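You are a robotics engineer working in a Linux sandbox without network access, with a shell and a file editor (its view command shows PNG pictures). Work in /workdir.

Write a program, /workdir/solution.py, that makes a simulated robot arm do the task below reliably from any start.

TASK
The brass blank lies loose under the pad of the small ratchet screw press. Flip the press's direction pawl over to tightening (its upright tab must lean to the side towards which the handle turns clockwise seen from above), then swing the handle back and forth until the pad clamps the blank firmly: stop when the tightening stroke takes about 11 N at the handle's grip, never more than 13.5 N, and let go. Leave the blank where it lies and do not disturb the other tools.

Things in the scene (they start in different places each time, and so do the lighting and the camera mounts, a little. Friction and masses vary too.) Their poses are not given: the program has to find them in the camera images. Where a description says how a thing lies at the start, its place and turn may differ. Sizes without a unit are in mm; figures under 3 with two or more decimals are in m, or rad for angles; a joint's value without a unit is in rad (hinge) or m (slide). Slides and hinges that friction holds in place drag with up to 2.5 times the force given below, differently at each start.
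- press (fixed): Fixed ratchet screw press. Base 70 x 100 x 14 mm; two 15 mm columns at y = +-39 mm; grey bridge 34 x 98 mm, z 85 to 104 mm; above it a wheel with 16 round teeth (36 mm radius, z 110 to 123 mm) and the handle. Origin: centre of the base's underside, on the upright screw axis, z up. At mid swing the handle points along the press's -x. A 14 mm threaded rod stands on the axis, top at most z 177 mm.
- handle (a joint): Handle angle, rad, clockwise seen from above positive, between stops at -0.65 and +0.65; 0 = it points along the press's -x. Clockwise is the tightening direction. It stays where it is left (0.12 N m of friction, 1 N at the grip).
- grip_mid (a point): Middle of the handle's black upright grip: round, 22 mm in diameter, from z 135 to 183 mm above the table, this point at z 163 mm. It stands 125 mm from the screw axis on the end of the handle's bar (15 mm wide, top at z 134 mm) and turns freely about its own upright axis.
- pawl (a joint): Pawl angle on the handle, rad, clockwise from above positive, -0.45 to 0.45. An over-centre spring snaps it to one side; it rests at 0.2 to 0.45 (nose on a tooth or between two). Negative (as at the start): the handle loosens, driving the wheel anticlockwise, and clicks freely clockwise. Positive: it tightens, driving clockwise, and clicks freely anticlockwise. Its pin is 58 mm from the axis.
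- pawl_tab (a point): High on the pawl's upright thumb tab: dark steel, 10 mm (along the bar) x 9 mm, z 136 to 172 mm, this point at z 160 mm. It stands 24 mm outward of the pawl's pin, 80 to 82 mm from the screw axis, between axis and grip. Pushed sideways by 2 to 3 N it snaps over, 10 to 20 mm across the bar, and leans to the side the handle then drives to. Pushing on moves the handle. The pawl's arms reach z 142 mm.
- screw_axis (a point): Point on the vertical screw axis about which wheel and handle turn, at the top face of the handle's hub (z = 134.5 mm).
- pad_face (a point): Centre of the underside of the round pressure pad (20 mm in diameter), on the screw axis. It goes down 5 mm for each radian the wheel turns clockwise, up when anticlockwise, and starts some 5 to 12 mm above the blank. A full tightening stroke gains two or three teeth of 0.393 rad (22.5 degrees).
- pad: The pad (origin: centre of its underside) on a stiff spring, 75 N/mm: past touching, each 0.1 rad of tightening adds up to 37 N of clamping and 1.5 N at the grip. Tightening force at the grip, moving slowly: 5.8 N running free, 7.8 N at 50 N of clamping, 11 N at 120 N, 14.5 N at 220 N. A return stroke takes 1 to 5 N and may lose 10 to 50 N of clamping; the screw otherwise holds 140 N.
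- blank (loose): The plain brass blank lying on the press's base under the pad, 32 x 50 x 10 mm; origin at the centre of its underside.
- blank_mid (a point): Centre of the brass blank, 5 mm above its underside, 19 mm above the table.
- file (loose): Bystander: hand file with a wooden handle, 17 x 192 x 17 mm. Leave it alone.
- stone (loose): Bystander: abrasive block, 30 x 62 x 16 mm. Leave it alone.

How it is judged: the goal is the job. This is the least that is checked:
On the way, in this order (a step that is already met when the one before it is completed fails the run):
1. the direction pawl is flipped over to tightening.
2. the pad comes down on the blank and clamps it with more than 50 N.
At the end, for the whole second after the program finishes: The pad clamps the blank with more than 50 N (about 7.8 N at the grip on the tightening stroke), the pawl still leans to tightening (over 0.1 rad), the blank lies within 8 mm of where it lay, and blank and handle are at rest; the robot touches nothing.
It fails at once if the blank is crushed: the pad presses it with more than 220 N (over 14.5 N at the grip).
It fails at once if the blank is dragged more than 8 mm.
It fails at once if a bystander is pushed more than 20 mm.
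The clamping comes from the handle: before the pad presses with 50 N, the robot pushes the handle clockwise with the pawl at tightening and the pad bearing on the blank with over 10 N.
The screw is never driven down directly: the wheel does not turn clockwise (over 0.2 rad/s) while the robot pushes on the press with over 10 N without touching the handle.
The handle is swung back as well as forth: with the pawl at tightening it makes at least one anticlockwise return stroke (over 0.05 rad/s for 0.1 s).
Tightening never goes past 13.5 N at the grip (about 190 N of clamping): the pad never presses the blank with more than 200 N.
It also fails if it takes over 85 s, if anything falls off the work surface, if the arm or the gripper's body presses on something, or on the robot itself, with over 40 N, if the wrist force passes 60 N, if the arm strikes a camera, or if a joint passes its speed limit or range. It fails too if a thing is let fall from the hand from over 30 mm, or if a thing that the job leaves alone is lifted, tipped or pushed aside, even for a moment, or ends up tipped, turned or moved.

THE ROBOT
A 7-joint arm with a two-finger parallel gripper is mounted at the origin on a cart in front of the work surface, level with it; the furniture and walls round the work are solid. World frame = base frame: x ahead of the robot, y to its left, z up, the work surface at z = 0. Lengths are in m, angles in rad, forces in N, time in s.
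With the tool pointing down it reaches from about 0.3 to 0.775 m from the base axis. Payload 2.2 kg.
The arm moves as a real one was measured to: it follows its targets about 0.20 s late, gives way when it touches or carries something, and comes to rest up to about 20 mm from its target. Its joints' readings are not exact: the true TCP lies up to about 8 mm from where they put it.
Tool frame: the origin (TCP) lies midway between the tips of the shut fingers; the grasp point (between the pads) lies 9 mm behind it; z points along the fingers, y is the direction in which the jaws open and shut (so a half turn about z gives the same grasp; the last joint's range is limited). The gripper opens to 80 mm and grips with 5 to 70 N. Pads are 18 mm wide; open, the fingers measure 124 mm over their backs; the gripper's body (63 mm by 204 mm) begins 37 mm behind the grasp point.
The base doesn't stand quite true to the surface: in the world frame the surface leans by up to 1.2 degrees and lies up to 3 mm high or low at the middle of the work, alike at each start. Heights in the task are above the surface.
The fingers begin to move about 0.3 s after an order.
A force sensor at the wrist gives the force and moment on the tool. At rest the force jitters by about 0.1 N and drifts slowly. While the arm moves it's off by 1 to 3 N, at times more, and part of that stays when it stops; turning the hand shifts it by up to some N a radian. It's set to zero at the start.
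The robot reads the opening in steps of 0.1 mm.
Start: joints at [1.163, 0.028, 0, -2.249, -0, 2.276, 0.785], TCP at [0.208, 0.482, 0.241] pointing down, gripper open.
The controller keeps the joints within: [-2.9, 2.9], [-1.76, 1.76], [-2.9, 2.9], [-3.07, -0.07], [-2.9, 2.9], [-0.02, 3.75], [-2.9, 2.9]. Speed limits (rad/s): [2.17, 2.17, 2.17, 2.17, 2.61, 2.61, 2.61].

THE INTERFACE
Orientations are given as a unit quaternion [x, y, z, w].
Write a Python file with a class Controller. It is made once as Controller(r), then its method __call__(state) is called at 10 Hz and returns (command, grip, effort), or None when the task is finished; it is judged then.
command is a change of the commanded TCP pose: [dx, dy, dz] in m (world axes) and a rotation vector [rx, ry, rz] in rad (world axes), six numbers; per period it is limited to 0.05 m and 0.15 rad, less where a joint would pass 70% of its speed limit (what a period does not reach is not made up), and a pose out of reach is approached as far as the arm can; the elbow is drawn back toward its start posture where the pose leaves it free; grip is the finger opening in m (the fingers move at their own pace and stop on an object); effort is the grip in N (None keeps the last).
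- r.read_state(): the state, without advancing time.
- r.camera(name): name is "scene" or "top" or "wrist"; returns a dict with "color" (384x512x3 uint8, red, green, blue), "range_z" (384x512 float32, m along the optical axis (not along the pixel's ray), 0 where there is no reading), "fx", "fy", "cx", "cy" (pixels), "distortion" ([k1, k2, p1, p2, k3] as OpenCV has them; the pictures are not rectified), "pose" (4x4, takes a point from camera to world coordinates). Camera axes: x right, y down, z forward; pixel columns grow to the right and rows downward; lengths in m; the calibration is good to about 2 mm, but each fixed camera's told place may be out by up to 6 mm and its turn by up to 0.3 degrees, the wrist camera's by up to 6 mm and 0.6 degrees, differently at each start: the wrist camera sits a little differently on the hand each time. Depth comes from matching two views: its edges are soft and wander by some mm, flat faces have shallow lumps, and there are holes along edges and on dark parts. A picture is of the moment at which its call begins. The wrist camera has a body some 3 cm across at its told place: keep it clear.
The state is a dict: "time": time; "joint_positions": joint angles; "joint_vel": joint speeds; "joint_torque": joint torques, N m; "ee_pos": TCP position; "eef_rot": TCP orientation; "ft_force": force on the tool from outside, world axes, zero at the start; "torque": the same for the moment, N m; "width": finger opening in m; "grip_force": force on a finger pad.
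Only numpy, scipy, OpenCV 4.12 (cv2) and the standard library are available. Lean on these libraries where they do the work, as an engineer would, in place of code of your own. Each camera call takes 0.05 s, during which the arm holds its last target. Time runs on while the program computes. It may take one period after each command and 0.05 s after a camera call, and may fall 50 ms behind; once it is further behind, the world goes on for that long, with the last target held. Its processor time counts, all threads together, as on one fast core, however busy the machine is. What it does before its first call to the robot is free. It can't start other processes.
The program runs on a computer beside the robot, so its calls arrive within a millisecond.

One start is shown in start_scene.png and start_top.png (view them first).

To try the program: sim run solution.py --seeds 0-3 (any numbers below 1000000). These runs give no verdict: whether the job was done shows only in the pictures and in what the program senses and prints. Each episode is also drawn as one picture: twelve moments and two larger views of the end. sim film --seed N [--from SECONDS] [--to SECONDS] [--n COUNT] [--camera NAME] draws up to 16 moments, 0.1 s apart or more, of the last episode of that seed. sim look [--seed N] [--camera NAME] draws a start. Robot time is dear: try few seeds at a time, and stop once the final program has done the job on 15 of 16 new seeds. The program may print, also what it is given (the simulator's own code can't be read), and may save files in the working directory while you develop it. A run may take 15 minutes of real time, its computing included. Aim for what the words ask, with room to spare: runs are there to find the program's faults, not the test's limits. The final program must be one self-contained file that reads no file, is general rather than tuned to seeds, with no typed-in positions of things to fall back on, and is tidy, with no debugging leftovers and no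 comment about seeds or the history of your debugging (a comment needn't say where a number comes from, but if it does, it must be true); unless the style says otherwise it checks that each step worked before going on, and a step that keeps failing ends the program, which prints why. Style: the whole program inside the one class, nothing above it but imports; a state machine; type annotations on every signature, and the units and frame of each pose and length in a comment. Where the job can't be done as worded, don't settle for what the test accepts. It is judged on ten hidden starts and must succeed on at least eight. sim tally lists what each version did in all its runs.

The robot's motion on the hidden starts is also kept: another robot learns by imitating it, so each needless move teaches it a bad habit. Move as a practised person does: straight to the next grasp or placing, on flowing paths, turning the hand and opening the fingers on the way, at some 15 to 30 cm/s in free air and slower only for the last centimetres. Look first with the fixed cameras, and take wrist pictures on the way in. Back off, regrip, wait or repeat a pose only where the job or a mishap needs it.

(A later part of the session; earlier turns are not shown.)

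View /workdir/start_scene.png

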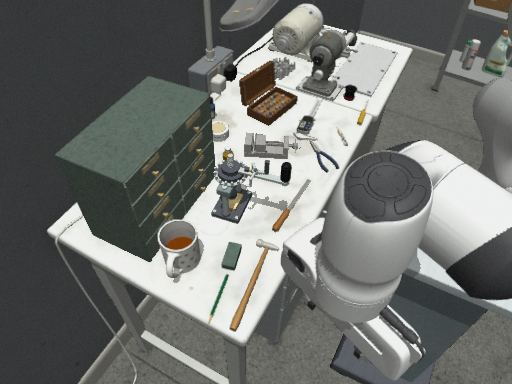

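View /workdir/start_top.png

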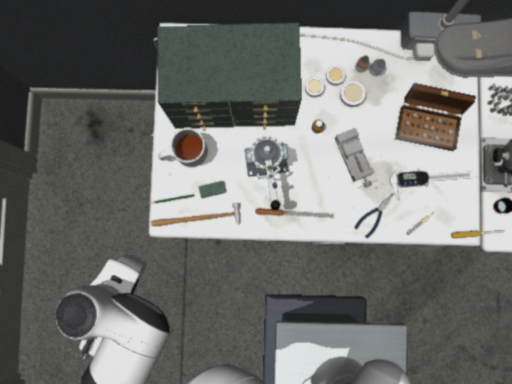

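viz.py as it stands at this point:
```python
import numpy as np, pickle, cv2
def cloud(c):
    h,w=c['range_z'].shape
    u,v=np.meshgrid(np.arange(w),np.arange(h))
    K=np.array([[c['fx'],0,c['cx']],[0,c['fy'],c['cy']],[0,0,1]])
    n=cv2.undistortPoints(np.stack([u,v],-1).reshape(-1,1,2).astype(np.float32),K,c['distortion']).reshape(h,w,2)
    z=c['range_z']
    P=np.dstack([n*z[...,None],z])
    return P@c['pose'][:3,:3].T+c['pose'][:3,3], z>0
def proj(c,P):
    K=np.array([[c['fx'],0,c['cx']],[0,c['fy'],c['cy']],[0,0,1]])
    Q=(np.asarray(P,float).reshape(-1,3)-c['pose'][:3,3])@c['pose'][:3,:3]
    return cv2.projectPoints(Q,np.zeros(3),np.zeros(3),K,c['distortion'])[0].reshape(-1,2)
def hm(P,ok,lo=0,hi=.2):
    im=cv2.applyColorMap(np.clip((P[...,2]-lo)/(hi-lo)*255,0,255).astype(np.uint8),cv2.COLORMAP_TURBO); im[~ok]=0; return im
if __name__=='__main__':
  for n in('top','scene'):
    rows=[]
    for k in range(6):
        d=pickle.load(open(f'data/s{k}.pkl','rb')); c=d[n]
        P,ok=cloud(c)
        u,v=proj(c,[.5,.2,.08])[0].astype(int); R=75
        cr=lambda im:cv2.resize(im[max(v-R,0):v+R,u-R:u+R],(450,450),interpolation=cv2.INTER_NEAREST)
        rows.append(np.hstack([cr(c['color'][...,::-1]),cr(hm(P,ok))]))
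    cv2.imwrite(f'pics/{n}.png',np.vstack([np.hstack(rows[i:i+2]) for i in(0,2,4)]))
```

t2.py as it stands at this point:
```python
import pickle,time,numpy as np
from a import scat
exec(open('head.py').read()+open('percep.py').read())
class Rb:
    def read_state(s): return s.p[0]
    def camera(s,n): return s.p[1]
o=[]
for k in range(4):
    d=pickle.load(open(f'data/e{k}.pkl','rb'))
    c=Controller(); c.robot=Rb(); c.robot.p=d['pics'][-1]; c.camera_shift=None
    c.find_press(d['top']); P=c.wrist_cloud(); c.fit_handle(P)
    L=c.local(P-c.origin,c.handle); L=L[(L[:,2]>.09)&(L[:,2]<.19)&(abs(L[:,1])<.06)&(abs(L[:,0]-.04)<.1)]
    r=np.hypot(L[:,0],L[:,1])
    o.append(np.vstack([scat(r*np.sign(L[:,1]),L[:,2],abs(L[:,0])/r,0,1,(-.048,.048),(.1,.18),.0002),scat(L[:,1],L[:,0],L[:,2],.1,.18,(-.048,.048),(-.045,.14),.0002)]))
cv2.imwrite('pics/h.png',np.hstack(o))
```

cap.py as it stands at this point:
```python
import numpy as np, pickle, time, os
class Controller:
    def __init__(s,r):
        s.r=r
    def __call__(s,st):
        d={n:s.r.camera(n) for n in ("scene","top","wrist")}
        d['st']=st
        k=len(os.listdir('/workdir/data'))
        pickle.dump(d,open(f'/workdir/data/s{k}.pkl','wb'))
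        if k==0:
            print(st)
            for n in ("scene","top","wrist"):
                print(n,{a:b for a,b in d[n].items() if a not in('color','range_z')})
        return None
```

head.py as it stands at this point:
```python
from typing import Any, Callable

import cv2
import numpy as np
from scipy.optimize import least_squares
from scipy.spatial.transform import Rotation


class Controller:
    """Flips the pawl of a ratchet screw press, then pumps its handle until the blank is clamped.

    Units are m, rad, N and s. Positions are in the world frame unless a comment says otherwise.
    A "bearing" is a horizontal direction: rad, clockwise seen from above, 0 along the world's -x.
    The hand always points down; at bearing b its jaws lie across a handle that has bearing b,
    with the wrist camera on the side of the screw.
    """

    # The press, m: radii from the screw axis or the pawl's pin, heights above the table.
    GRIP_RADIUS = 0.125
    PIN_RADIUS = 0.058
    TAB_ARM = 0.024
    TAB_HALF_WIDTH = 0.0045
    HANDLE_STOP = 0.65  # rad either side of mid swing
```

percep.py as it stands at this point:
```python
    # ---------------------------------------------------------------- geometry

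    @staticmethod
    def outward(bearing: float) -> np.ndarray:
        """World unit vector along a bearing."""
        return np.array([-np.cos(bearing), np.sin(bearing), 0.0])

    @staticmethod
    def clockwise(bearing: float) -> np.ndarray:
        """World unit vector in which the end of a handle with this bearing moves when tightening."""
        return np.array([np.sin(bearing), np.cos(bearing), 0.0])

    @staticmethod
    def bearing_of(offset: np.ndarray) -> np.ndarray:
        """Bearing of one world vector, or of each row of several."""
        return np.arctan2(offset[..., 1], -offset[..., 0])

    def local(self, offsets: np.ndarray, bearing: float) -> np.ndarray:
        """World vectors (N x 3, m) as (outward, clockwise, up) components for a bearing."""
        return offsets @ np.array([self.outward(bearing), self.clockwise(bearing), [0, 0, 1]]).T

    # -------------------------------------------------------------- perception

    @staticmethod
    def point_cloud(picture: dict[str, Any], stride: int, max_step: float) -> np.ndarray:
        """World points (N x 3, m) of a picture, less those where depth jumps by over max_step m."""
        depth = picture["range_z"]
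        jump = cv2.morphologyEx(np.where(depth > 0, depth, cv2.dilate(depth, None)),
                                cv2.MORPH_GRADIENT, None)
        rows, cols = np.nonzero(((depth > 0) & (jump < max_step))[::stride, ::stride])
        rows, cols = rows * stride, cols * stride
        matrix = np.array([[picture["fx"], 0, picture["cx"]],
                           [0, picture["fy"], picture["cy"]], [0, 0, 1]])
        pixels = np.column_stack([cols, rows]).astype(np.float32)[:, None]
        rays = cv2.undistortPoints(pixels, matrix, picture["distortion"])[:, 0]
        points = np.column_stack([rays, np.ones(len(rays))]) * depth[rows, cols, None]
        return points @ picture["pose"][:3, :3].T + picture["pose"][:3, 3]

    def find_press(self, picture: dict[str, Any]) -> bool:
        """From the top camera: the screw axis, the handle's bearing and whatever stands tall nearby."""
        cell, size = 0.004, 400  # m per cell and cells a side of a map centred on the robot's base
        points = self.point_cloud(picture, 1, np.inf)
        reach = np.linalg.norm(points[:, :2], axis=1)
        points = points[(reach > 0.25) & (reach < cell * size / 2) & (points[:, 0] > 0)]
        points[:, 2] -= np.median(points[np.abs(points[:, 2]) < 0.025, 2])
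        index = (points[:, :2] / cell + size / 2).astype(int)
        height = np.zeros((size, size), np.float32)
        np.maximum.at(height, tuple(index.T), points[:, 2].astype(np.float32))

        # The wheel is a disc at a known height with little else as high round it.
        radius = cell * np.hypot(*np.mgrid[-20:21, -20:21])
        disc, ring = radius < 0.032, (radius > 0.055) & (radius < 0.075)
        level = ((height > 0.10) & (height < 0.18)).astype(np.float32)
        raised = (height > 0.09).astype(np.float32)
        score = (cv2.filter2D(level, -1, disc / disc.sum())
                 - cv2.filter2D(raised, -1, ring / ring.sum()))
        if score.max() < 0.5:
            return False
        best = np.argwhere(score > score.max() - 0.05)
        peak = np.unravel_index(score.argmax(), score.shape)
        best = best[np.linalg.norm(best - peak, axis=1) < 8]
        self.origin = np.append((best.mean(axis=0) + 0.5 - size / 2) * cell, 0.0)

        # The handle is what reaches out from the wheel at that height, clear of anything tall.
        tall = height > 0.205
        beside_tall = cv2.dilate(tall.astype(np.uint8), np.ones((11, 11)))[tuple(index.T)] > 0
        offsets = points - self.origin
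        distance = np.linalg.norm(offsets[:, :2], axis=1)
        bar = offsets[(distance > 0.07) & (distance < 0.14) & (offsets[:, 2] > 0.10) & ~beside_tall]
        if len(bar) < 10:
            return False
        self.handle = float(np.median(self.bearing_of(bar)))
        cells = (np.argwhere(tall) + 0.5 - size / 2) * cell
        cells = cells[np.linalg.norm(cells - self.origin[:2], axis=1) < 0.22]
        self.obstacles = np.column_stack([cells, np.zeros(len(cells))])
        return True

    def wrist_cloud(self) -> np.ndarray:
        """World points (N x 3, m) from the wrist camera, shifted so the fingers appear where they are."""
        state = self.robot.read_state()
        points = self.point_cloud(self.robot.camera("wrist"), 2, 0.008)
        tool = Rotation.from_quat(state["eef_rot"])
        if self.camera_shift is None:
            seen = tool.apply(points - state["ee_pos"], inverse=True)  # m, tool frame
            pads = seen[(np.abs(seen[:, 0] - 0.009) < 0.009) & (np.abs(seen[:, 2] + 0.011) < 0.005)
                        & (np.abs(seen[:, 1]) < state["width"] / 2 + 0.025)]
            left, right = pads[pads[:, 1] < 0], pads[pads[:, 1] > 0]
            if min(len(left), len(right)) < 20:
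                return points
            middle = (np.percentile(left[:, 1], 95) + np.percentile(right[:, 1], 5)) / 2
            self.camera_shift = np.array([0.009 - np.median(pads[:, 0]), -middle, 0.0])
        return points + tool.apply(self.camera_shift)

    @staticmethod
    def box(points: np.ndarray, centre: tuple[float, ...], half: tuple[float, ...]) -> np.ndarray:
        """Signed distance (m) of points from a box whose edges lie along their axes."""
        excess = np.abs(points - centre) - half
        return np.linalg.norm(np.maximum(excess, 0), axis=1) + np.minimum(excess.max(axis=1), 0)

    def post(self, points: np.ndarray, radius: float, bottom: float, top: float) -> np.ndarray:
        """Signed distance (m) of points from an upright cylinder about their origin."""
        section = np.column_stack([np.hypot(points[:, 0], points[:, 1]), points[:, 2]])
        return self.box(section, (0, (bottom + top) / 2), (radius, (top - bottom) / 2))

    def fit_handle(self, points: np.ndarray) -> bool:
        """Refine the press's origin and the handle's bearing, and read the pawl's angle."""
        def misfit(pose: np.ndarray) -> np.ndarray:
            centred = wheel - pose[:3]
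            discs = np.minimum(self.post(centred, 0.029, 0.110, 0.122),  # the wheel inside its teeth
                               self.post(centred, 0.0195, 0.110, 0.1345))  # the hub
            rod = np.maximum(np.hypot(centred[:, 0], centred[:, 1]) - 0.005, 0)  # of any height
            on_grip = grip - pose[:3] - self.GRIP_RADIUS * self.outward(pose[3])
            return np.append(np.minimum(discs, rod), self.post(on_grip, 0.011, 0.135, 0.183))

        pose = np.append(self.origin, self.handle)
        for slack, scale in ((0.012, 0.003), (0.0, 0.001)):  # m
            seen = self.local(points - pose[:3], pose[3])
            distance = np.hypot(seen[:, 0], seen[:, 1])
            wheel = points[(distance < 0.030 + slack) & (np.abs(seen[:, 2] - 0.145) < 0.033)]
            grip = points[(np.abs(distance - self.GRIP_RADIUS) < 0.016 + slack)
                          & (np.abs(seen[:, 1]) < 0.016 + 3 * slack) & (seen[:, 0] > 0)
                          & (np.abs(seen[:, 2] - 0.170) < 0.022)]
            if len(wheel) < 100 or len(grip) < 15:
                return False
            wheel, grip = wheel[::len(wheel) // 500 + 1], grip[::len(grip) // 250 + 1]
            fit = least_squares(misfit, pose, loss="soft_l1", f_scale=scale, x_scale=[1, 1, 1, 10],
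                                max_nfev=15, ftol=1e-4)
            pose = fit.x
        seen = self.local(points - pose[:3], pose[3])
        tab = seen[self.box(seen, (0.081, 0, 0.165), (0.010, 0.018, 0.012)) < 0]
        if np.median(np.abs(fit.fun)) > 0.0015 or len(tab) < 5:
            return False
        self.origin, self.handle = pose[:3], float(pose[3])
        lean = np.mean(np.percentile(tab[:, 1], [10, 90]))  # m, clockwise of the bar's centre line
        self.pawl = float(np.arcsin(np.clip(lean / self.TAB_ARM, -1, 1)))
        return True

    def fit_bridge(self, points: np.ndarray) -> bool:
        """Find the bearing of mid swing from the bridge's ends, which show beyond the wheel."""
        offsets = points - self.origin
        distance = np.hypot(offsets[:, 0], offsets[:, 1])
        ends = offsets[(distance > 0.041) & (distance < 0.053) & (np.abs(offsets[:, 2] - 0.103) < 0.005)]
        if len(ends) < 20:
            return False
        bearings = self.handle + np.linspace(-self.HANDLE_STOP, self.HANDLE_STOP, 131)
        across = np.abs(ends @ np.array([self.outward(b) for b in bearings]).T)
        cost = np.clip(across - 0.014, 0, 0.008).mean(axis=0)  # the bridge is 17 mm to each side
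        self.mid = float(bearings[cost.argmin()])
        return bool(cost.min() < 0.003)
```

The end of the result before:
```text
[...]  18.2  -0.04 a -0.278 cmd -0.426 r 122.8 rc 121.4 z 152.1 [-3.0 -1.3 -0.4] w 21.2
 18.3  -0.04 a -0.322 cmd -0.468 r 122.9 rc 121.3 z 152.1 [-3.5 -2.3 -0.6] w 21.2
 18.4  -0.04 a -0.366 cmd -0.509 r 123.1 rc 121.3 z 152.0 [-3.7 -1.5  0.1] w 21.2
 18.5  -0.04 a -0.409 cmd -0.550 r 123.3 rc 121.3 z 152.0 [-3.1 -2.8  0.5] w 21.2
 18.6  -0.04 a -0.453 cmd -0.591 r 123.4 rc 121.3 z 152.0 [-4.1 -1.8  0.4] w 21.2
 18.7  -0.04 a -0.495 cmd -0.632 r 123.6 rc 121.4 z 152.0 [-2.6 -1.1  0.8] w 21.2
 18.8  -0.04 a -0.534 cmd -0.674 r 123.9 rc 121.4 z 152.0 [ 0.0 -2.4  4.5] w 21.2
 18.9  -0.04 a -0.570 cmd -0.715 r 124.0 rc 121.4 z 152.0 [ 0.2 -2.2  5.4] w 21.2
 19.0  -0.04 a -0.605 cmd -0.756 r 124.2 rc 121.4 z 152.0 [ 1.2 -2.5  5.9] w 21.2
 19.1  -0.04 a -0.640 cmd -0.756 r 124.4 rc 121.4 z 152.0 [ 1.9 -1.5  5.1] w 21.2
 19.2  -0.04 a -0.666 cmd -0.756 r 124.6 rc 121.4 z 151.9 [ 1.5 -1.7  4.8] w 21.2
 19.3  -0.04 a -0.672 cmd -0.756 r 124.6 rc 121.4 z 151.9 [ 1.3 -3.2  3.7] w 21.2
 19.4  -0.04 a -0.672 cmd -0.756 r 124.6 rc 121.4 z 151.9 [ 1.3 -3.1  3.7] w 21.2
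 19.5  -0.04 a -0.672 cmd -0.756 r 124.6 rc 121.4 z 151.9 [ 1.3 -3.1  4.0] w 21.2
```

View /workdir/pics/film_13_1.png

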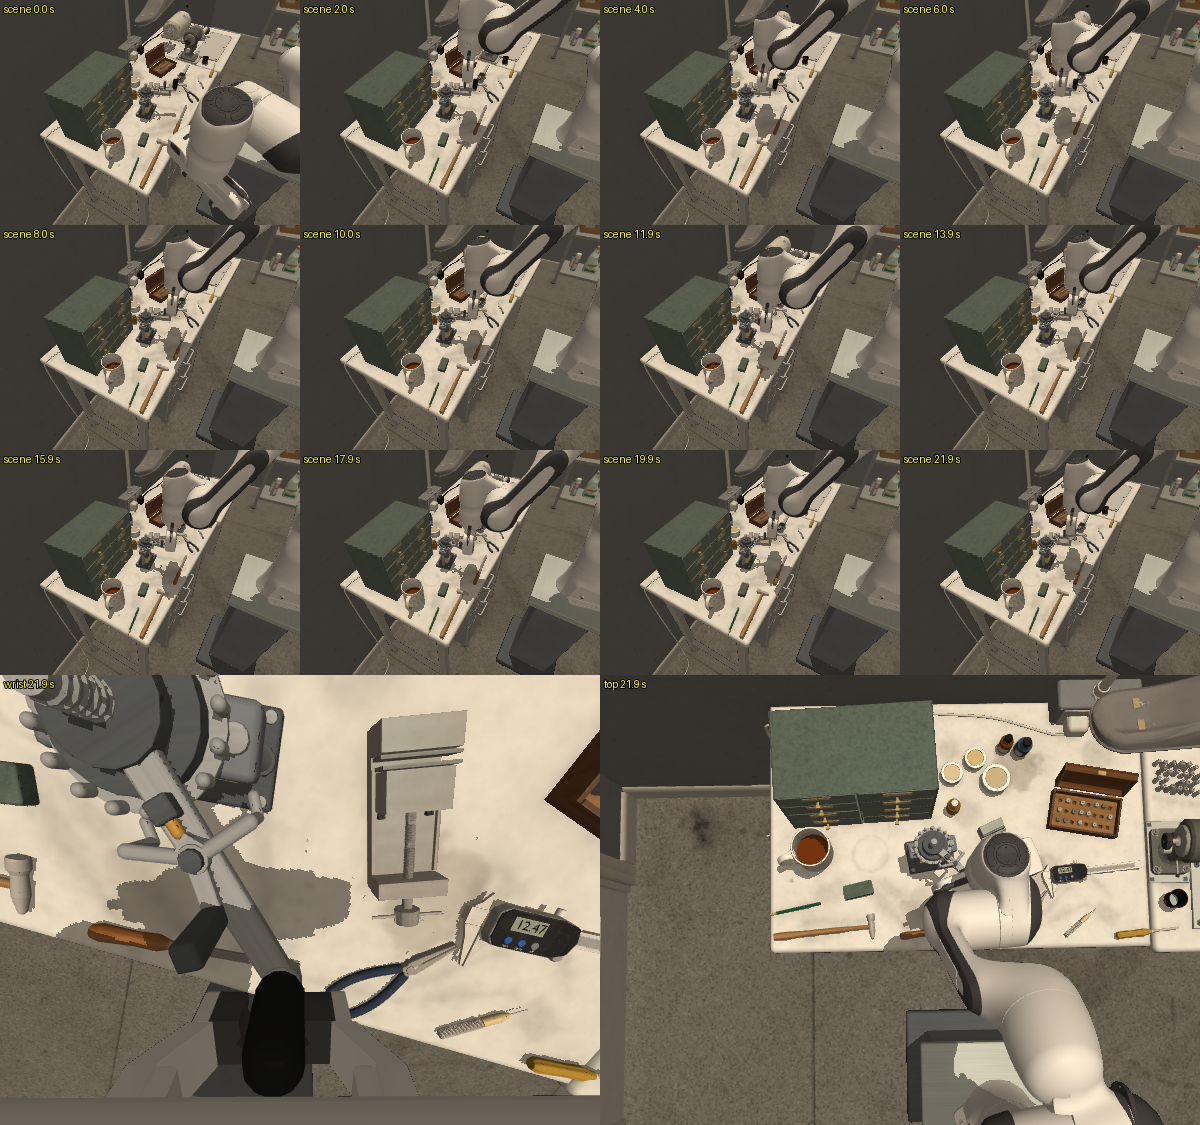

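```bash
cd /workdir; mkdir -p d2; sed -e 's#/workdir/data#/workdir/d2#g' -e 's#s{k}#s{time.time_ns()}#' -e 's/if k==0/if 0/' -e 's/,"wrist")}/)}/' cap.py > cap2.py; sim run cap2.py --seeds 10-29 | tail -1; cat > t3.py <<'E'
import pickle,glob,numpy as np
from viz import *
exec(open('head.py').read()+open('percep.py').read())
ims=[]
for f in sorted(glob.glob('d2/*')):
    d=pickle.load(open(f,'rb'))['top']; c=Controller(); ok=c.find_press(d)
    tab=c.origin+.081*c.outward(c.handle)
    print(ok,c.origin.round(3),round(c.handle,2),'tab',tab[:2].round(3),'obst minx',c.obstacles[:,0].min().round(3),len(c.obstacles))
    uv=proj(d,[c.origin+[0,0,.135],c.origin+.125*c.outward(c.handle)+[0,0,.18]])
    u,v=proj(d,[.52,.18,.08])[0].astype(int); im=cv2.resize(d['color'][v-60:v+60,u-60:u+60,::-1],None,fx=3,fy=3)
    for p in uv: cv2.circle(im,tuple(((p-[u-60,v-60]+.5)*3).astype(int).tolist()),3,(0,0,255),-1)
    ims.append(im)
cv2.imwrite('pics/h.png',np.vstack([np.hstack(ims[i:i+5]) for i in range(0,20,5)]))
E
python3 t3.py
```

View /workdir/pics/h.png

```text
20 run
True [0.551 0.122 0.   ] 0.63 tab [0.485 0.169] obst minx 0.618 1292
True [0.507 0.119 0.   ] 0.99 tab [0.462 0.187] obst minx 0.622 783
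True [0.531 0.123 0.   ] 0.36 tab [0.455 0.151] obst minx 0.622 1067
True [0.518 0.116 0.   ] 0.35 tab [0.442 0.143] obst minx 0.614 946
True [0.542 0.235 0.   ] -0.36 tab [0.467 0.207] obst minx 0.61 2147
True [0.52  0.229 0.   ] -0.64 tab [0.456 0.18 ] obst minx 0.61 1829
True [0.534 0.187 0.   ] 0.18 tab [0.455 0.202] obst minx 0.614 1750
True [0.546 0.214 0.   ] 1.01 tab [0.503 0.283] obst minx 0.614 2046
True [0.509 0.148 0.   ] 0.19 tab [0.43  0.164] obst minx 0.614 1063
True [0.526 0.189 0.   ] -0.32 tab [0.45  0.163] obst minx 0.618 1477
True [0.555 0.112 0.   ] 0.23 tab [0.476 0.13 ] obst minx 0.622 1209
True [0.549 0.15  0.   ] 0.44 tab [0.475 0.184] obst minx 0.622 1456
True [0.552 0.16  0.   ] 0.15 tab [0.472 0.172] obst minx 0.61 1687
True [0.559 0.236 0.   ] 0.08 tab [0.478 0.243] obst minx 0.622 2187
True [0.512 0.166 0.   ] 0.1 tab [0.431 0.174] obst minx 0.606 1188
True [0.55  0.067 0.   ] -0.22 tab [0.471 0.05 ] obst minx 0.618 857
True [0.545 0.139 0.   ] -0.35 tab [0.469 0.111] obst minx 0.614 1412
True [0.556 0.094 0.   ] -0.21 tab [0.477 0.076] obst minx 0.626 1054
True [0.525 0.138 0.   ] 0.63 tab [0.46  0.185] obst minx 0.614 1135
True [0.535 0.186 0.   ] 0.26 tab [0.457 0.207] obst minx 0.61 1670
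```

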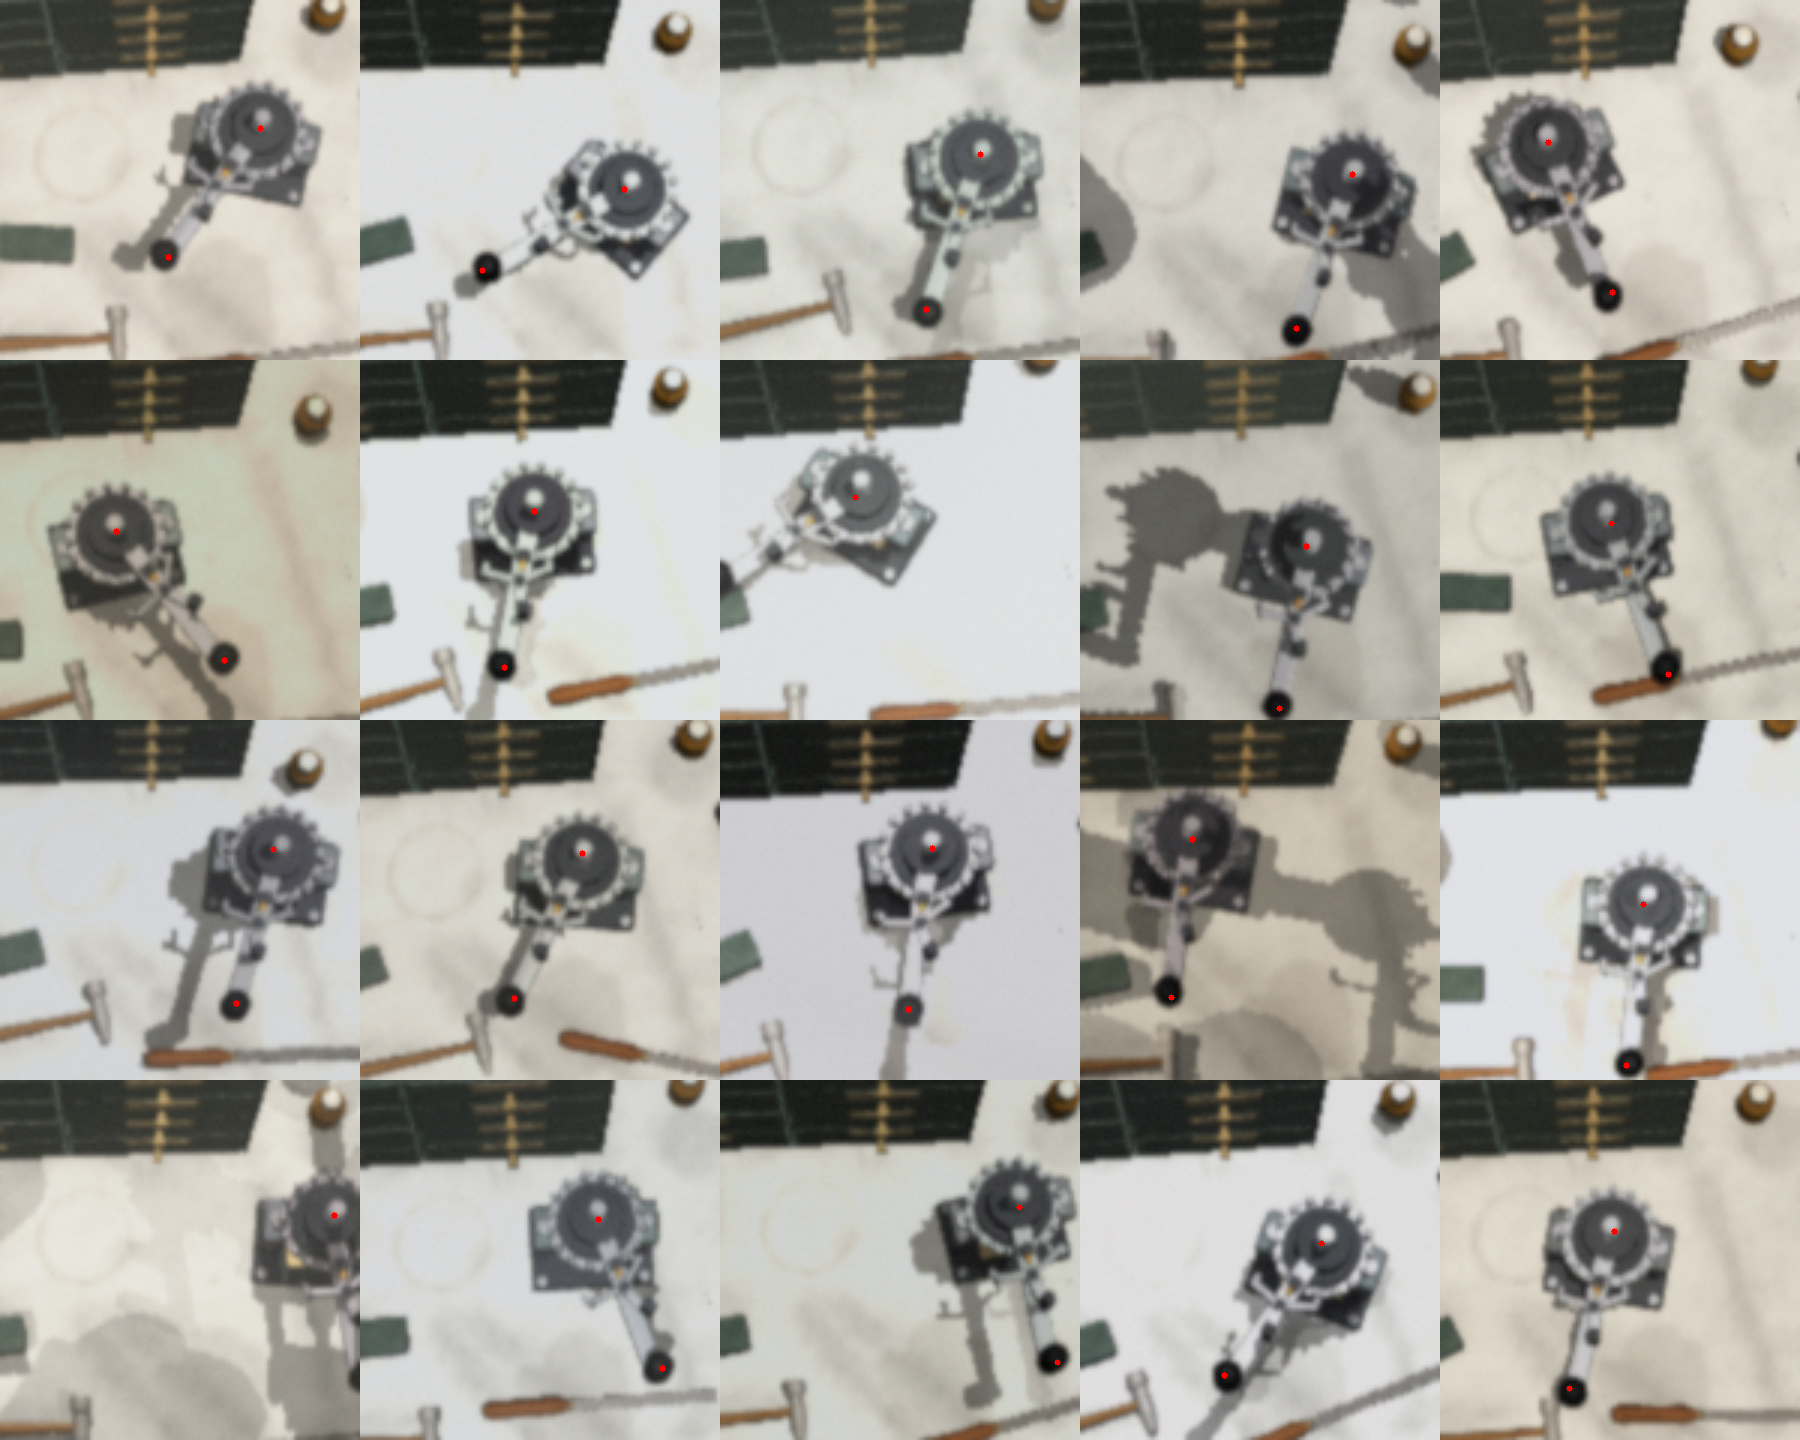

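```bash
cd /workdir; cat > head.py <<'E'
from collections import deque
from typing import Any, Callable

import cv2
import numpy as np
from scipy.optimize import least_squares
from scipy.spatial.transform import Rotation


class Controller:
    """Flips the pawl of a ratchet screw press, then pumps its handle until the blank is clamped.

    States: look -> approach -> lower -> flip -> reach -> grasp -> tighten <-> swing_back,
    then tighten -> unload -> release -> withdraw.

    Units are m, rad, N and s. Positions are in the world frame unless a comment says otherwise.
    A "bearing" is a horizontal direction: rad, clockwise seen from above, 0 along the world's -x.
    A hand at bearing b has its jaws across a handle at bearing b and its camera toward the screw.
    """

    PERIOD = 0.1  # s
    UP = np.array([0.0, 0.0, 1.0])  # world unit vector

    # The press.
    GRIP_RADIUS = 0.125  # m, screw axis to grip
    TAB_RADIUS = 0.081  # m, screw axis to the pawl's tab
    TAB_ARM = 0.024  # m, the pawl's pin to its tab
    TAB_HALF_WIDTH = 0.0045  # m
    HANDLE_STOP = 0.65  # rad either side of mid swing

    # The hand.
    LEAN = 0.25  # rad, tipped back about the jaws' direction to draw the camera away from furniture
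    HOVER_HEIGHT = 0.225  # m, TCP above the table: clears all of the press
    WORK_HEIGHT = 0.157  # m, TCP above the table: over the pawl's arms, beside tab and grip
    STRADDLE_WIDTH = 0.070  # m, opening that clears the grip while one finger pushes the tab
    RELEASE_WIDTH = 0.035  # m, opening that frees the grip without touching the tab
    GRIP_EFFORT = 40.0  # N
    CLEARANCE = 0.030  # m, wanted between the hand and tall things

    # The strokes.
    SWING = 0.50  # rad either side of mid swing: two teeth and the travel the pawl needs to drop in
    TARGET_FORCE = 11.0  # N at the grip
    RISE_RANGE = (3.7, 5.2)  # N over free running: what 11 N leaves for any handle friction
    DRIVING_FORCE = 4.3  # N at the grip: above this the pawl is driving the wheel
    MAX_STROKES = 9
    MAX_TRIES = 3  # at any one step
    MAX_FORCE = 25.0  # N on the wrist
    STATE_TIMEOUT = 10.0  # s

    def __init__(self, robot: Any) -> None:
        self.robot = robot
        self.sensed: dict[str, Any] = robot.read_state()
        self.state: Callable[[], None] | None = self.look
        self.entered = self.sensed["time"]  # s, when the present state began
        self.failures: dict[str, int] = {}

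        # What has been seen.
        self.origin = np.zeros(3)  # m, world: the screw axis at the table
        self.handle = 0.0  # bearing of the handle
        self.mid = 0.0  # bearing of the handle at mid swing
        self.pawl = 0.0  # rad on the handle, positive when tightening
        self.obstacles = np.zeros((0, 3))  # m, world: footprints of tall things, at z = 0
        self.camera_shift: np.ndarray | None = None  # m, tool frame: the wrist camera's mounting error
        self.seen_close = False

        # What is being commanded.
        self.path = self.sensed["ee_pos"].copy()  # m, world: where the TCP should go
        self.recent_path = deque([self.path] * 3, maxlen=3)  # the oldest is where it should be by now
        self.velocity = np.zeros(3)  # m/s, world, of the path
        self.trim = np.zeros(3)  # m, world: added to the path to make up for the arm's friction
        self.target = self.path.copy()  # m, world: the TCP target that the arm holds
        self.attitude = Rotation.from_quat(self.sensed["eef_rot"])  # tool to world, as commanded
        self.turn_step = 0.0  # rad per period
        self.hand = 0.0  # bearing of the hand
        self.width = self.STRADDLE_WIDTH  # m, finger opening

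        # The strokes.
        self.tare = np.zeros(3)  # N, world: the sensor's reading with nothing touched
        self.centre = np.zeros(3)  # m, world: centre of the circle that the TCP follows
        self.drive = 0.0  # bearing of the path on that circle; it leads the handle
        self.rate = 0.0  # rad/s of self.drive
        self.give = np.zeros(2)  # m, outward and up: the path's yielding from that circle
        self.pushes: deque[float] = deque([0.0], maxlen=3)  # N, latest clockwise forces on the grip
        self.free_pushes: list[float] = []  # N, the same while the pad is still in the air
        self.driven = 0.0  # rad through which the wheel has been driven
        self.rise_start = 0.0  # bearing at which the force was last near free running
        self.strokes = 0

    def __call__(self, state: dict[str, Any]) -> tuple[np.ndarray, float, float] | None:
        """Run one period of the present state; return the TCP's step, the opening and the effort."""
        self.sensed = state
        if np.linalg.norm(self.force()) > self.MAX_FORCE:
            self.give_up("the hand met an unexpected force")
        elif self.state is not None and self.elapsed() > self.STATE_TIMEOUT:
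            self.give_up(f"the step '{self.state.__name__}' did not finish in time")
        if self.state is not None:
            self.state()
        if self.state is None:
            return None
        self.recent_path.append(self.path)
        step = self.path + self.trim - self.target
        self.target = self.target + step
        return np.append(step, self.turn()), self.width, self.GRIP_EFFORT

    # ------------------------------------------------------------------ states

    def look(self) -> None:
        """Find the press with the top camera."""
        if not self.find_press(self.robot.camera("top")):
            self.retry(self.look, "the top camera does not show the press")
            return
        self.mid = self.handle
        self.choose_hand_bearing(swing=0.0)
        self.enter(self.approach)

    def approach(self) -> None:
        """Cross to above the tab, measuring the press with the wrist camera on arriving."""
        if self.glide(self.beside_tab(self.HOVER_HEIGHT), 0.28) > 0.015 or self.turn_step > 0.04:
            return
        points = self.wrist_cloud()
        if self.fit_handle(points) and self.fit_bridge(points):
            self.choose_hand_bearing(self.SWING)
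            self.seen_close = False
            self.enter(self.lower)
        elif self.elapsed() > self.STATE_TIMEOUT / 2:
            self.give_up("the wrist camera does not show the press")

    def lower(self) -> None:
        """Come down with one finger on the anticlockwise side of the tab, looking again on the way."""
        tcp = self.sensed["ee_pos"]
        if not self.seen_close and tcp[2] - self.origin[2] < 0.210:
            points = self.wrist_cloud()
            self.seen_close = self.fit_handle(points) and self.fit_bridge(points)
        goal = self.beside_tab(self.WORK_HEIGHT)
        astray = np.linalg.norm((goal - tcp)[:2])
        self.glide(goal + self.UP * np.clip(4 * (astray - 0.006), 0, 0.045), 0.15)
        if tcp[2] - goal[2] < 0.006 and astray < 0.006:
            self.enter(self.flip)
        elif tcp[2] - goal[2] > 0.006 and self.force()[2] > 10.0:
            self.retry(self.approach, "a finger keeps landing on the press")

    def flip(self) -> None:
        """Push the tab across the bar, following the handle if it slides, until it is seen to be over."""
        finger = self.sensed["ee_pos"] - self.STRADDLE_WIDTH / 2 * self.clockwise(self.hand)
        if self.local(finger - self.origin, self.handle)[1] > -0.008:
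            if self.fit_handle(self.wrist_cloud()) and self.pawl > 0.12:
                self.enter(self.reach)
                self.reach()
                return
        self.glide(self.finger_at(0.006, self.WORK_HEIGHT), 0.05)
        if self.elapsed() > 5.0 or self.force() @ self.clockwise(self.handle) < -8.0:
            self.retry(self.back_off, "the pawl does not flip")

    def back_off(self) -> None:
        """After a mishap, rise clear of the press and start again from above it."""
        if self.rise() < 0.005:
            self.width = self.STRADDLE_WIDTH
            self.enter(self.approach)

    def reach(self) -> None:
        """Centre the open jaws on the bar and slide them out along it to the grip."""
        goal = self.at_grip()
        _, aside, _ = self.local(self.path - goal, self.handle)
        short = np.clip(2 * abs(aside), 0, 0.032)  # m, stay inside the grip until centred
        self.glide(goal - short * self.outward(self.handle), 0.15)
        if np.linalg.norm(self.path - goal) < 0.010:
            if self.fit_handle(self.wrist_cloud()) and self.pawl < 0.1:
                self.retry(self.back_off, "the pawl does not stay at tightening")
                return
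            self.width = 0.0
            self.enter(self.grasp)

    def grasp(self) -> None:
        """Shut the fingers on the grip and check that it is between them."""
        opening = self.sensed["width"]
        if opening > 0.036:
            self.glide(self.at_grip(), 0.08)
            self.tare = 0.5 * (self.tare + self.sensed["ft_force"])
        elif opening < 0.018:
            self.width = self.RELEASE_WIDTH
            self.retry(self.back_off, "the fingers miss the grip")
        elif opening < 0.024 and self.sensed["grip_force"] > self.GRIP_EFFORT / 4:
            self.centre = self.sensed["ee_pos"] - self.GRIP_RADIUS * self.outward(self.handle)
            self.path, self.trim = self.target, np.zeros(3)
            self.drive = float(self.bearing_of(self.path - self.centre))
            self.give = self.local(self.path - self.centre, self.drive)[::2] - (self.GRIP_RADIUS, 0)
            self.rate, self.velocity, self.rise_start = 0.0, np.zeros(3), self.handle
            room = self.mid + self.SWING - self.handle
            self.enter(self.tighten if room > 0.3 else self.swing_back)

    def tighten(self) -> None:
        """Swing clockwise, ever slower as the force nears its target, to that force or the stroke's end."""
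        before = self.handle
        if not self.follow_handle():
            return
        push = float(np.mean(self.pushes))
        if min(self.pushes) > self.DRIVING_FORCE:
            self.driven += self.handle - before
            if self.driven < 0.8:  # rad; the pad starts at least this far from the blank
                self.free_pushes.append(self.pushes[-1])
        free = float(np.median(self.free_pushes)) if len(self.free_pushes) > 3 else 6.5  # N
        wanted = free + float(np.clip(self.TARGET_FORCE - free, *self.RISE_RANGE))
        if push < free + 1.5:
            self.rise_start = self.handle
        nearly_tight = push > free + 2.0  # worth a little more swing, to save a stroke
        room = self.mid + self.SWING + 0.06 * nearly_tight - self.handle

        if push >= wanted - 0.2:
            if self.handle > self.mid + 0.35 and self.handle - self.rise_start < 0.05:
                self.mid = self.handle - self.HANDLE_STOP  # too sudden for the pad's spring
                self.retry(self.swing_back, "the handle keeps meeting its stop")
            else:
                print(f"Tightened to {push:.1f} N at the grip ({free:.1f} N running free).")
                self.enter(self.unload)
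            self.swing(0.0)
        elif room < 0.12 * self.rate:
            self.strokes += 1
            self.enter(self.swing_back)
            self.swing(0.0)
            if self.strokes >= self.MAX_STROKES:
                self.give_up("the pad does not tighten on the blank")
        else:
            self.swing(min(0.75, max(0.19 * (wanted - push), 0.13), 0.2 + 2.5 * room))

    def swing_back(self) -> None:
        """Swing anticlockwise, the pawl clicking over the teeth."""
        if not self.follow_handle():
            return
        room = self.handle - (self.mid - self.SWING)
        if room < -0.15 * self.rate:
            self.enter(self.tighten)
            self.swing(0.0)
        elif max(self.pushes) < -9.0:
            self.retry(self.tighten, "the handle does not swing back freely")
            self.swing(0.0)
        else:
            self.swing(-min(1.5, 0.3 + 3.0 * room))

    def unload(self) -> None:
        """Take the push off the grip without swinging back, so that the arm does not spring on letting go."""
        if not self.follow_handle():
            return
        lead = self.drive - self.handle
        self.swing(-min(0.6, max(lead, 0.0) / self.PERIOD))
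        if lead < 0.10:
            self.width = self.RELEASE_WIDTH
        if lead < 0.005:
            self.enter(self.release)

    def release(self) -> None:
        """Wait for the fingers to come off the grip."""
        if self.sensed["width"] > self.RELEASE_WIDTH - 0.006:
            self.recent_path.extend([self.path] * 3)
            self.enter(self.withdraw)
            self.rise()

    def withdraw(self) -> None:
        """Rise clear of the press and check that the pawl has stayed at tightening."""
        self.rise()
        if self.sensed["ee_pos"][2] - self.origin[2] < self.HOVER_HEIGHT - 0.012:
            return
        if self.fit_handle(self.wrist_cloud()) and self.pawl < 0.1:
            self.give_up("the blank is clamped, but the pawl has been knocked back")
        else:
            self.enter(None)

    def enter(self, state: Callable[[], None] | None) -> None:
        """Change state; None ends the program."""
        self.state, self.entered = state, self.sensed["time"]

    def elapsed(self) -> float:
        """Time (s) spent in the present state."""
        return self.sensed["time"] - self.entered

    def retry(self, state: Callable[[], None], problem: str) -> None:
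        """Recover through a state, unless this problem keeps coming back."""
        self.failures[problem] = self.failures.get(problem, 0) + 1
        if self.failures[problem] < self.MAX_TRIES:
            self.enter(state)
        else:
            self.give_up(problem)

    def give_up(self, problem: str) -> None:
        """End the program and say why."""
        print(f"Stopped: {problem}.")
        self.enter(None)

    # ------------------------------------------------------------------ motion

    def force(self) -> np.ndarray:
        """Force on the tool (N, world) less the sensor's offset."""
        return self.sensed["ft_force"] - self.tare

    def glide(self, goal: np.ndarray, speed: float) -> float:
        """Advance the path toward a goal (m, world) at up to speed m/s; return the distance left."""
        if np.linalg.norm(self.velocity) < 0.16:
            error = np.clip(self.recent_path[0] - self.sensed["ee_pos"], -0.005, 0.005)
            self.trim = np.clip(self.trim + 0.2 * error, -0.015, 0.015)
        offset = goal - self.path
        distance = max(float(np.linalg.norm(offset)), 1e-9)
        speed = min(speed, np.sqrt(0.8 * distance), 0.7 * distance / self.PERIOD)
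        change = offset / distance * speed - self.velocity
        most = 0.9 * self.PERIOD  # m/s per period
        self.velocity = self.velocity + change * most / max(np.linalg.norm(change), most)
        self.path = self.path + self.velocity * self.PERIOD
        return float(np.linalg.norm(goal - self.path))

    def rise(self) -> float:
        """Advance the path straight up to the hover height; return the distance (m) left."""
        return self.glide(np.append(self.path[:2], self.origin[2] + self.HOVER_HEIGHT), 0.2)

    def turn(self) -> np.ndarray:
        """This period's turn (rotation vector, world) toward the hand's working attitude."""
        if self.state == self.look:
            return np.zeros(3)
        goal = Rotation.from_euler("xyz", [np.pi, -self.LEAN, -self.hand])
        left = (goal * self.attitude.inv()).as_rotvec()
        angle = max(float(np.linalg.norm(left)), 1e-9)
        self.turn_step = min(0.5 * angle, 0.35 * np.sqrt(angle), self.turn_step + 0.04, 0.13)
        step = left / angle * self.turn_step
        self.attitude = Rotation.from_rotvec(step) * self.attitude
        return step

    def follow_handle(self) -> bool:
        """Read the held handle's bearing and the push on it; False if the grip has been lost."""
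        self.handle = float(self.bearing_of(self.sensed["ee_pos"] - self.centre))
        self.pushes.append(float(-self.force() @ self.clockwise(self.handle)))
        if self.sensed["width"] > 0.015:
            return True
        self.width = self.RELEASE_WIDTH
        self.retry(self.back_off, "the grip keeps slipping from the fingers")
        return False

    def swing(self, rate: float) -> None:
        """Advance the path round the screw at rate rad/s, yielding to radial and vertical forces."""
        self.rate += float(np.clip(rate - self.rate, -0.7, 0.7))
        self.drive += self.rate * self.PERIOD
        yielding = 0.00015 * self.local(self.force(), self.handle)[::2]  # m per N and period
        self.give = np.clip(self.give + yielding, -0.015, 0.015)
        self.path = (self.centre + (self.GRIP_RADIUS + self.give[0]) * self.outward(self.drive)
                     + self.give[1] * self.UP)

    def finger_at(self, aside: float, height: float) -> np.ndarray:
        """TCP (m, world) that puts the pushing pad at the tab's radius, aside m clockwise of the bar."""
        return (self.origin + self.TAB_RADIUS * self.outward(self.handle) + height * self.UP
                + aside * self.clockwise(self.handle)
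                + self.STRADDLE_WIDTH / 2 * self.clockwise(self.hand) - 0.002 * self.outward(self.hand))

    def beside_tab(self, height: float) -> np.ndarray:
        """TCP (m, world) from which the tab is pushed: the pad clears it wherever it leans."""
        return self.finger_at(-0.024 - 0.006 * abs(np.sin(self.handle - self.hand)), height)

    def at_grip(self) -> np.ndarray:
        """TCP (m, world) that centres the leaning pads on the grip."""
        return (self.origin + self.GRIP_RADIUS * self.outward(self.handle)
                + self.WORK_HEIGHT * self.UP - 0.002 * self.outward(self.hand))

    def choose_hand_bearing(self, swing: float) -> None:
        """Square the hand to the handle as nearly as tall things allow, over +-swing rad of strokes."""
        grips = [self.origin + self.GRIP_RADIUS * self.outward(self.mid + side * swing)
                 for side in (-1, 0, 1)]
        candidates = self.handle + np.linspace(-0.8, 0.8, 17)
        costs = []
        for self.hand in candidates:
            places = np.array(grips + [self.finger_at(0.015, 0.0)])
            around = self.local((self.obstacles - places[:, None]).reshape(-1, 3), self.hand)[:, :2]
            gap = min(self.box(around, (0.012, 0), (0.032, 0.102)).min(initial=1.0),  # leaning body
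                      self.box(around, (-0.045, 0), (0.020, 0.025)).min(initial=1.0))  # camera
            costs.append(abs(self.hand - self.handle) + 50 * max(self.CLEARANCE - gap, 0))
        self.hand = float(candidates[np.argmin(costs)])

E
python3 - <<'E'
s=open('percep.py').read()
s=s.replace('''        lean = np.mean(np.percentile(tab[:, 1], [10, 90]))  # m, clockwise of the bar's centre line
''','''        # The tab's clockwise edge is the one that the pushing finger does not hide.
        lean = np.percentile(tab[:, 1], 95) - self.TAB_HALF_WIDTH  # m, clockwise of the bar's middle
''')
s=s.replace('''        if self.camera_shift is None:
            seen = tool.apply(points - state["ee_pos"], inverse=True)  # m, tool frame
''','''        seen = tool.apply(points - state["ee_pos"], inverse=True)  # m, tool frame
        if self.camera_shift is None:
''').replace('''        return points + tool.apply(self.camera_shift)
''','''        seen += self.camera_shift
        on_finger = ((seen[:, 2] < 0.004) & (np.abs(seen[:, 0]) < 0.014)
                     & (np.abs(seen[:, 1]) > state["width"] / 2 - 0.002))
        return points[~on_finger] + tool.apply(self.camera_shift)
''').replace('''"""World points (N x 3, m) from the wrist camera, shifted so the fingers appear where they are."""''','''"""World points (N x 3, m) from the wrist camera, less the fingers, which serve to calibrate it."""''')
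s=s.replace('''        cells = (np.argwhere(tall) + 0.5''','''        outline = cv2.morphologyEx(tall.astype(np.uint8), cv2.MORPH_GRADIENT, None) & tall
        cells = (np.argwhere(outline) + 0.5''')
open('percep.py','w').write(s)
E
cat head.py percep.py > solution.py
cat > devtail.py <<'E'

_Base=Controller
class Controller(_Base):
    def __init__(s,r):
        super().__init__(r); s.L=[]; s.ev=[]; s.last=None; s.mingap=9
    def fit_handle(s,p):
        ok=super().fit_handle(p); s.ev.append('%.1f %s fit %d o %s h %.3f pawl %.2f'%(s.sensed['time'],s.state.__name__,ok,(s.origin*1e3).round(1),s.handle,s.pawl)); s.P=p; return ok
    def fit_bridge(s,p):
        ok=super().fit_bridge(p); s.ev[-1]+=' mid %d %.3f'%(ok,s.mid); return ok
    def __call__(s,st):
        import pickle
        n=s.state.__name__
        out=super().__call__(st)
        if len(s.obstacles):
            a=s.local(s.obstacles-st['ee_pos'],s.hand)[:,:2]
            s.mingap=min(s.mingap,s.box(a,(0.012,0),(0.032,0.102)).min(),s.box(a,(-0.045,0),(0.020,0.025)).min())
        s.L.append(dict(st=st,n=n,path=s.path,trim=s.trim,handle=s.handle,mid=s.mid,drive=s.drive,push=s.pushes[-1],give=s.give,origin=s.origin,F=s.force(),hand=s.hand,driven=s.driven))
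        if out is None:
            name='r%04d_%04d'%(s.origin[0]*1e4,s.origin[1]*1e4)
            pickle.dump(dict(L=s.L,ev=s.ev,P=getattr(s,'P',None)),open(f'/workdir/data/{name}.pkl','wb'))
            print(name,'hand %.2f gap %.3f driven %.2f'%(s.hand,s.mingap,s.driven),'tare',s.tare.round(1),'shift',(s.camera_shift*1e3).round(1),s.failures)
            print('\n'.join(s.ev))
            print(' '.join('%s@%.1f(%.2f)'%(b['n'],b['st']['time'],b['handle']-b['mid']) for a,b in zip(s.L,s.L[1:]) if a['n']!=b['n']))
            h=[l['handle']-l['mid'] for l in s.L if l['n'] in('tighten','swing_back','unload')]
            if h: print('range %.2f %.2f maxpush %.1f'%(min(h),max(h),max(l['push'] for l in s.L)))
        return out
E
cat > show.py <<'E'
import pickle,sys,numpy as np
np.set_printoptions(precision=1,suppress=True,linewidth=200,floatmode='fixed')
d=pickle.load(open(f'data/{sys.argv[1]}.pkl','rb')); t0,t1=map(float,sys.argv[2:4])
for l in d['L']:
    st=l['st']; a=l['handle']
    if not t0<=st['time']<=t1: continue
    M=np.array([[-np.cos(a),np.sin(a),0],[np.sin(a),np.cos(a),0],[0,0,1]])
    print('%5.2f %-8s'%(st['time'],l['n'][:8]),'h %.3f d %.3f'%(a-l['mid'],l['drive']-l['mid']),'tcp',M@(st['ee_pos']-l['origin'])*1e3,'path',M@(l['path']-l['origin'])*1e3,'trim',M@l['trim']*1e3,'F',-M@l['F'],'w %.1f'%(st['width']*1e3))
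E
cat solution.py devtail.py > dev.py; sim run dev.py --seeds 1-2
```

```text
seed 1: ran (16.65 s)
  peaks (forces smoothed over 0.04 s; joint_speed as a share of its limit): {'wrist_N': 13.81, 'joint_speed': 0.4}
  printed:
    Tightened to 10.9 N at the grip (7.0 N running free).
    r5563_1304 hand -0.61 gap 0.075 driven 1.61 tare [-1.6 -0.6 -0.5] shift [1.9 2.7 0. ] {}
    1.9 approach fit 1 o [557.2 132.4   6.5] h -0.609 pawl -0.18 mid 1 -0.179
    2.4 lower fit 1 o [556.8 129.6   5.3] h -0.593 pawl -0.25 mid 1 -0.173
    3.8 flip fit 0 o [556.8 129.6   5.3] h -0.593 pawl -0.25
    3.9 flip fit 0 o [556.8 129.6   5.3] h -0.593 pawl -0.25
    4.0 flip fit 0 o [556.8 129.6   5.3] h -0.593 pawl -0.25
    4.2 flip fit 0 o [556.8 129.6   5.3] h -0.593 pawl -0.25
    4.3 flip fit 0 o [556.8 129.6   5.3] h -0.593 pawl -0.25
    4.5 flip fit 1 o [556.3 131.5   5.4] h -0.591 pawl 0.37
    5.0 reach fit 1 o [557.  131.1   5.3] h -0.600 pawl 0.40
    15.3 withdraw fit 1 o [556.4 130.4   5.9] h -0.179 pawl 0.39
    approach@0.1(0.00) lower@2.0(-0.43) flip@3.1(-0.42) reach@4.7(-0.42) grasp@5.1(-0.43) tighten@6.0(-0.43) swing_back@7.8(0.55) tighten@8.9(-0.46) swing_back@11.1(0.54) tighten@12.2(-0.46) unload@13.9(0.02) release@14.5(-0.01) withdraw@14.7(-0.01)
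    range -0.60 0.59 maxpush 11.2
seed 2: ran (15.05 s)
  peaks (forces smoothed over 0.04 s; joint_speed as a share of its limit): {'wrist_N': 12.19, 'joint_speed': 0.4}
  printed:
    Tightened to 11.0 N at the grip (6.9 N running free).
    r5693_1826 hand 0.25 gap 0.057 driven 1.18 tare [-1.2 -0.6  0.6] shift [ 4.  -1.9  0. ] {}
    1.6 approach fit 1 o [569.7 183.1   6. ] h 0.254 pawl -0.36 mid 1 0.174
    2.2 lower fit 1 o [570.  182.1   5.5] h 0.274 pawl -0.47 mid 1 0.144
    3.5 flip fit 1 o [570.2 183.7   5.1] h 0.262 pawl -0.07
    3.6 flip fit 1 o [569.9 183.7   5.1] h 0.284 pawl 0.16
    4.0 reach fit 1 o [569.9 183.8   5. ] h 0.300 pawl 0.18
    13.7 withdraw fit 1 o [569.4 182.7   5.7] h 0.166 pawl 0.32
    approach@0.1(0.00) lower@1.8(0.08) flip@2.9(0.13) reach@3.8(0.14) grasp@4.2(0.16) tighten@5.1(0.16) swing_back@6.0(0.50) tighten@7.1(-0.55) swing_back@9.3(0.51) tighten@10.4(-0.50) unload@12.2(0.03) release@12.7(0.03) withdraw@13.1(0.03)
    range -0.67 0.59 maxpush 11.8
seed 1 drawn, picture: /workdir/pics/film_35_1.png
seed 2 drawn, picture: /workdir/pics/film_35_2.png
2 run
```

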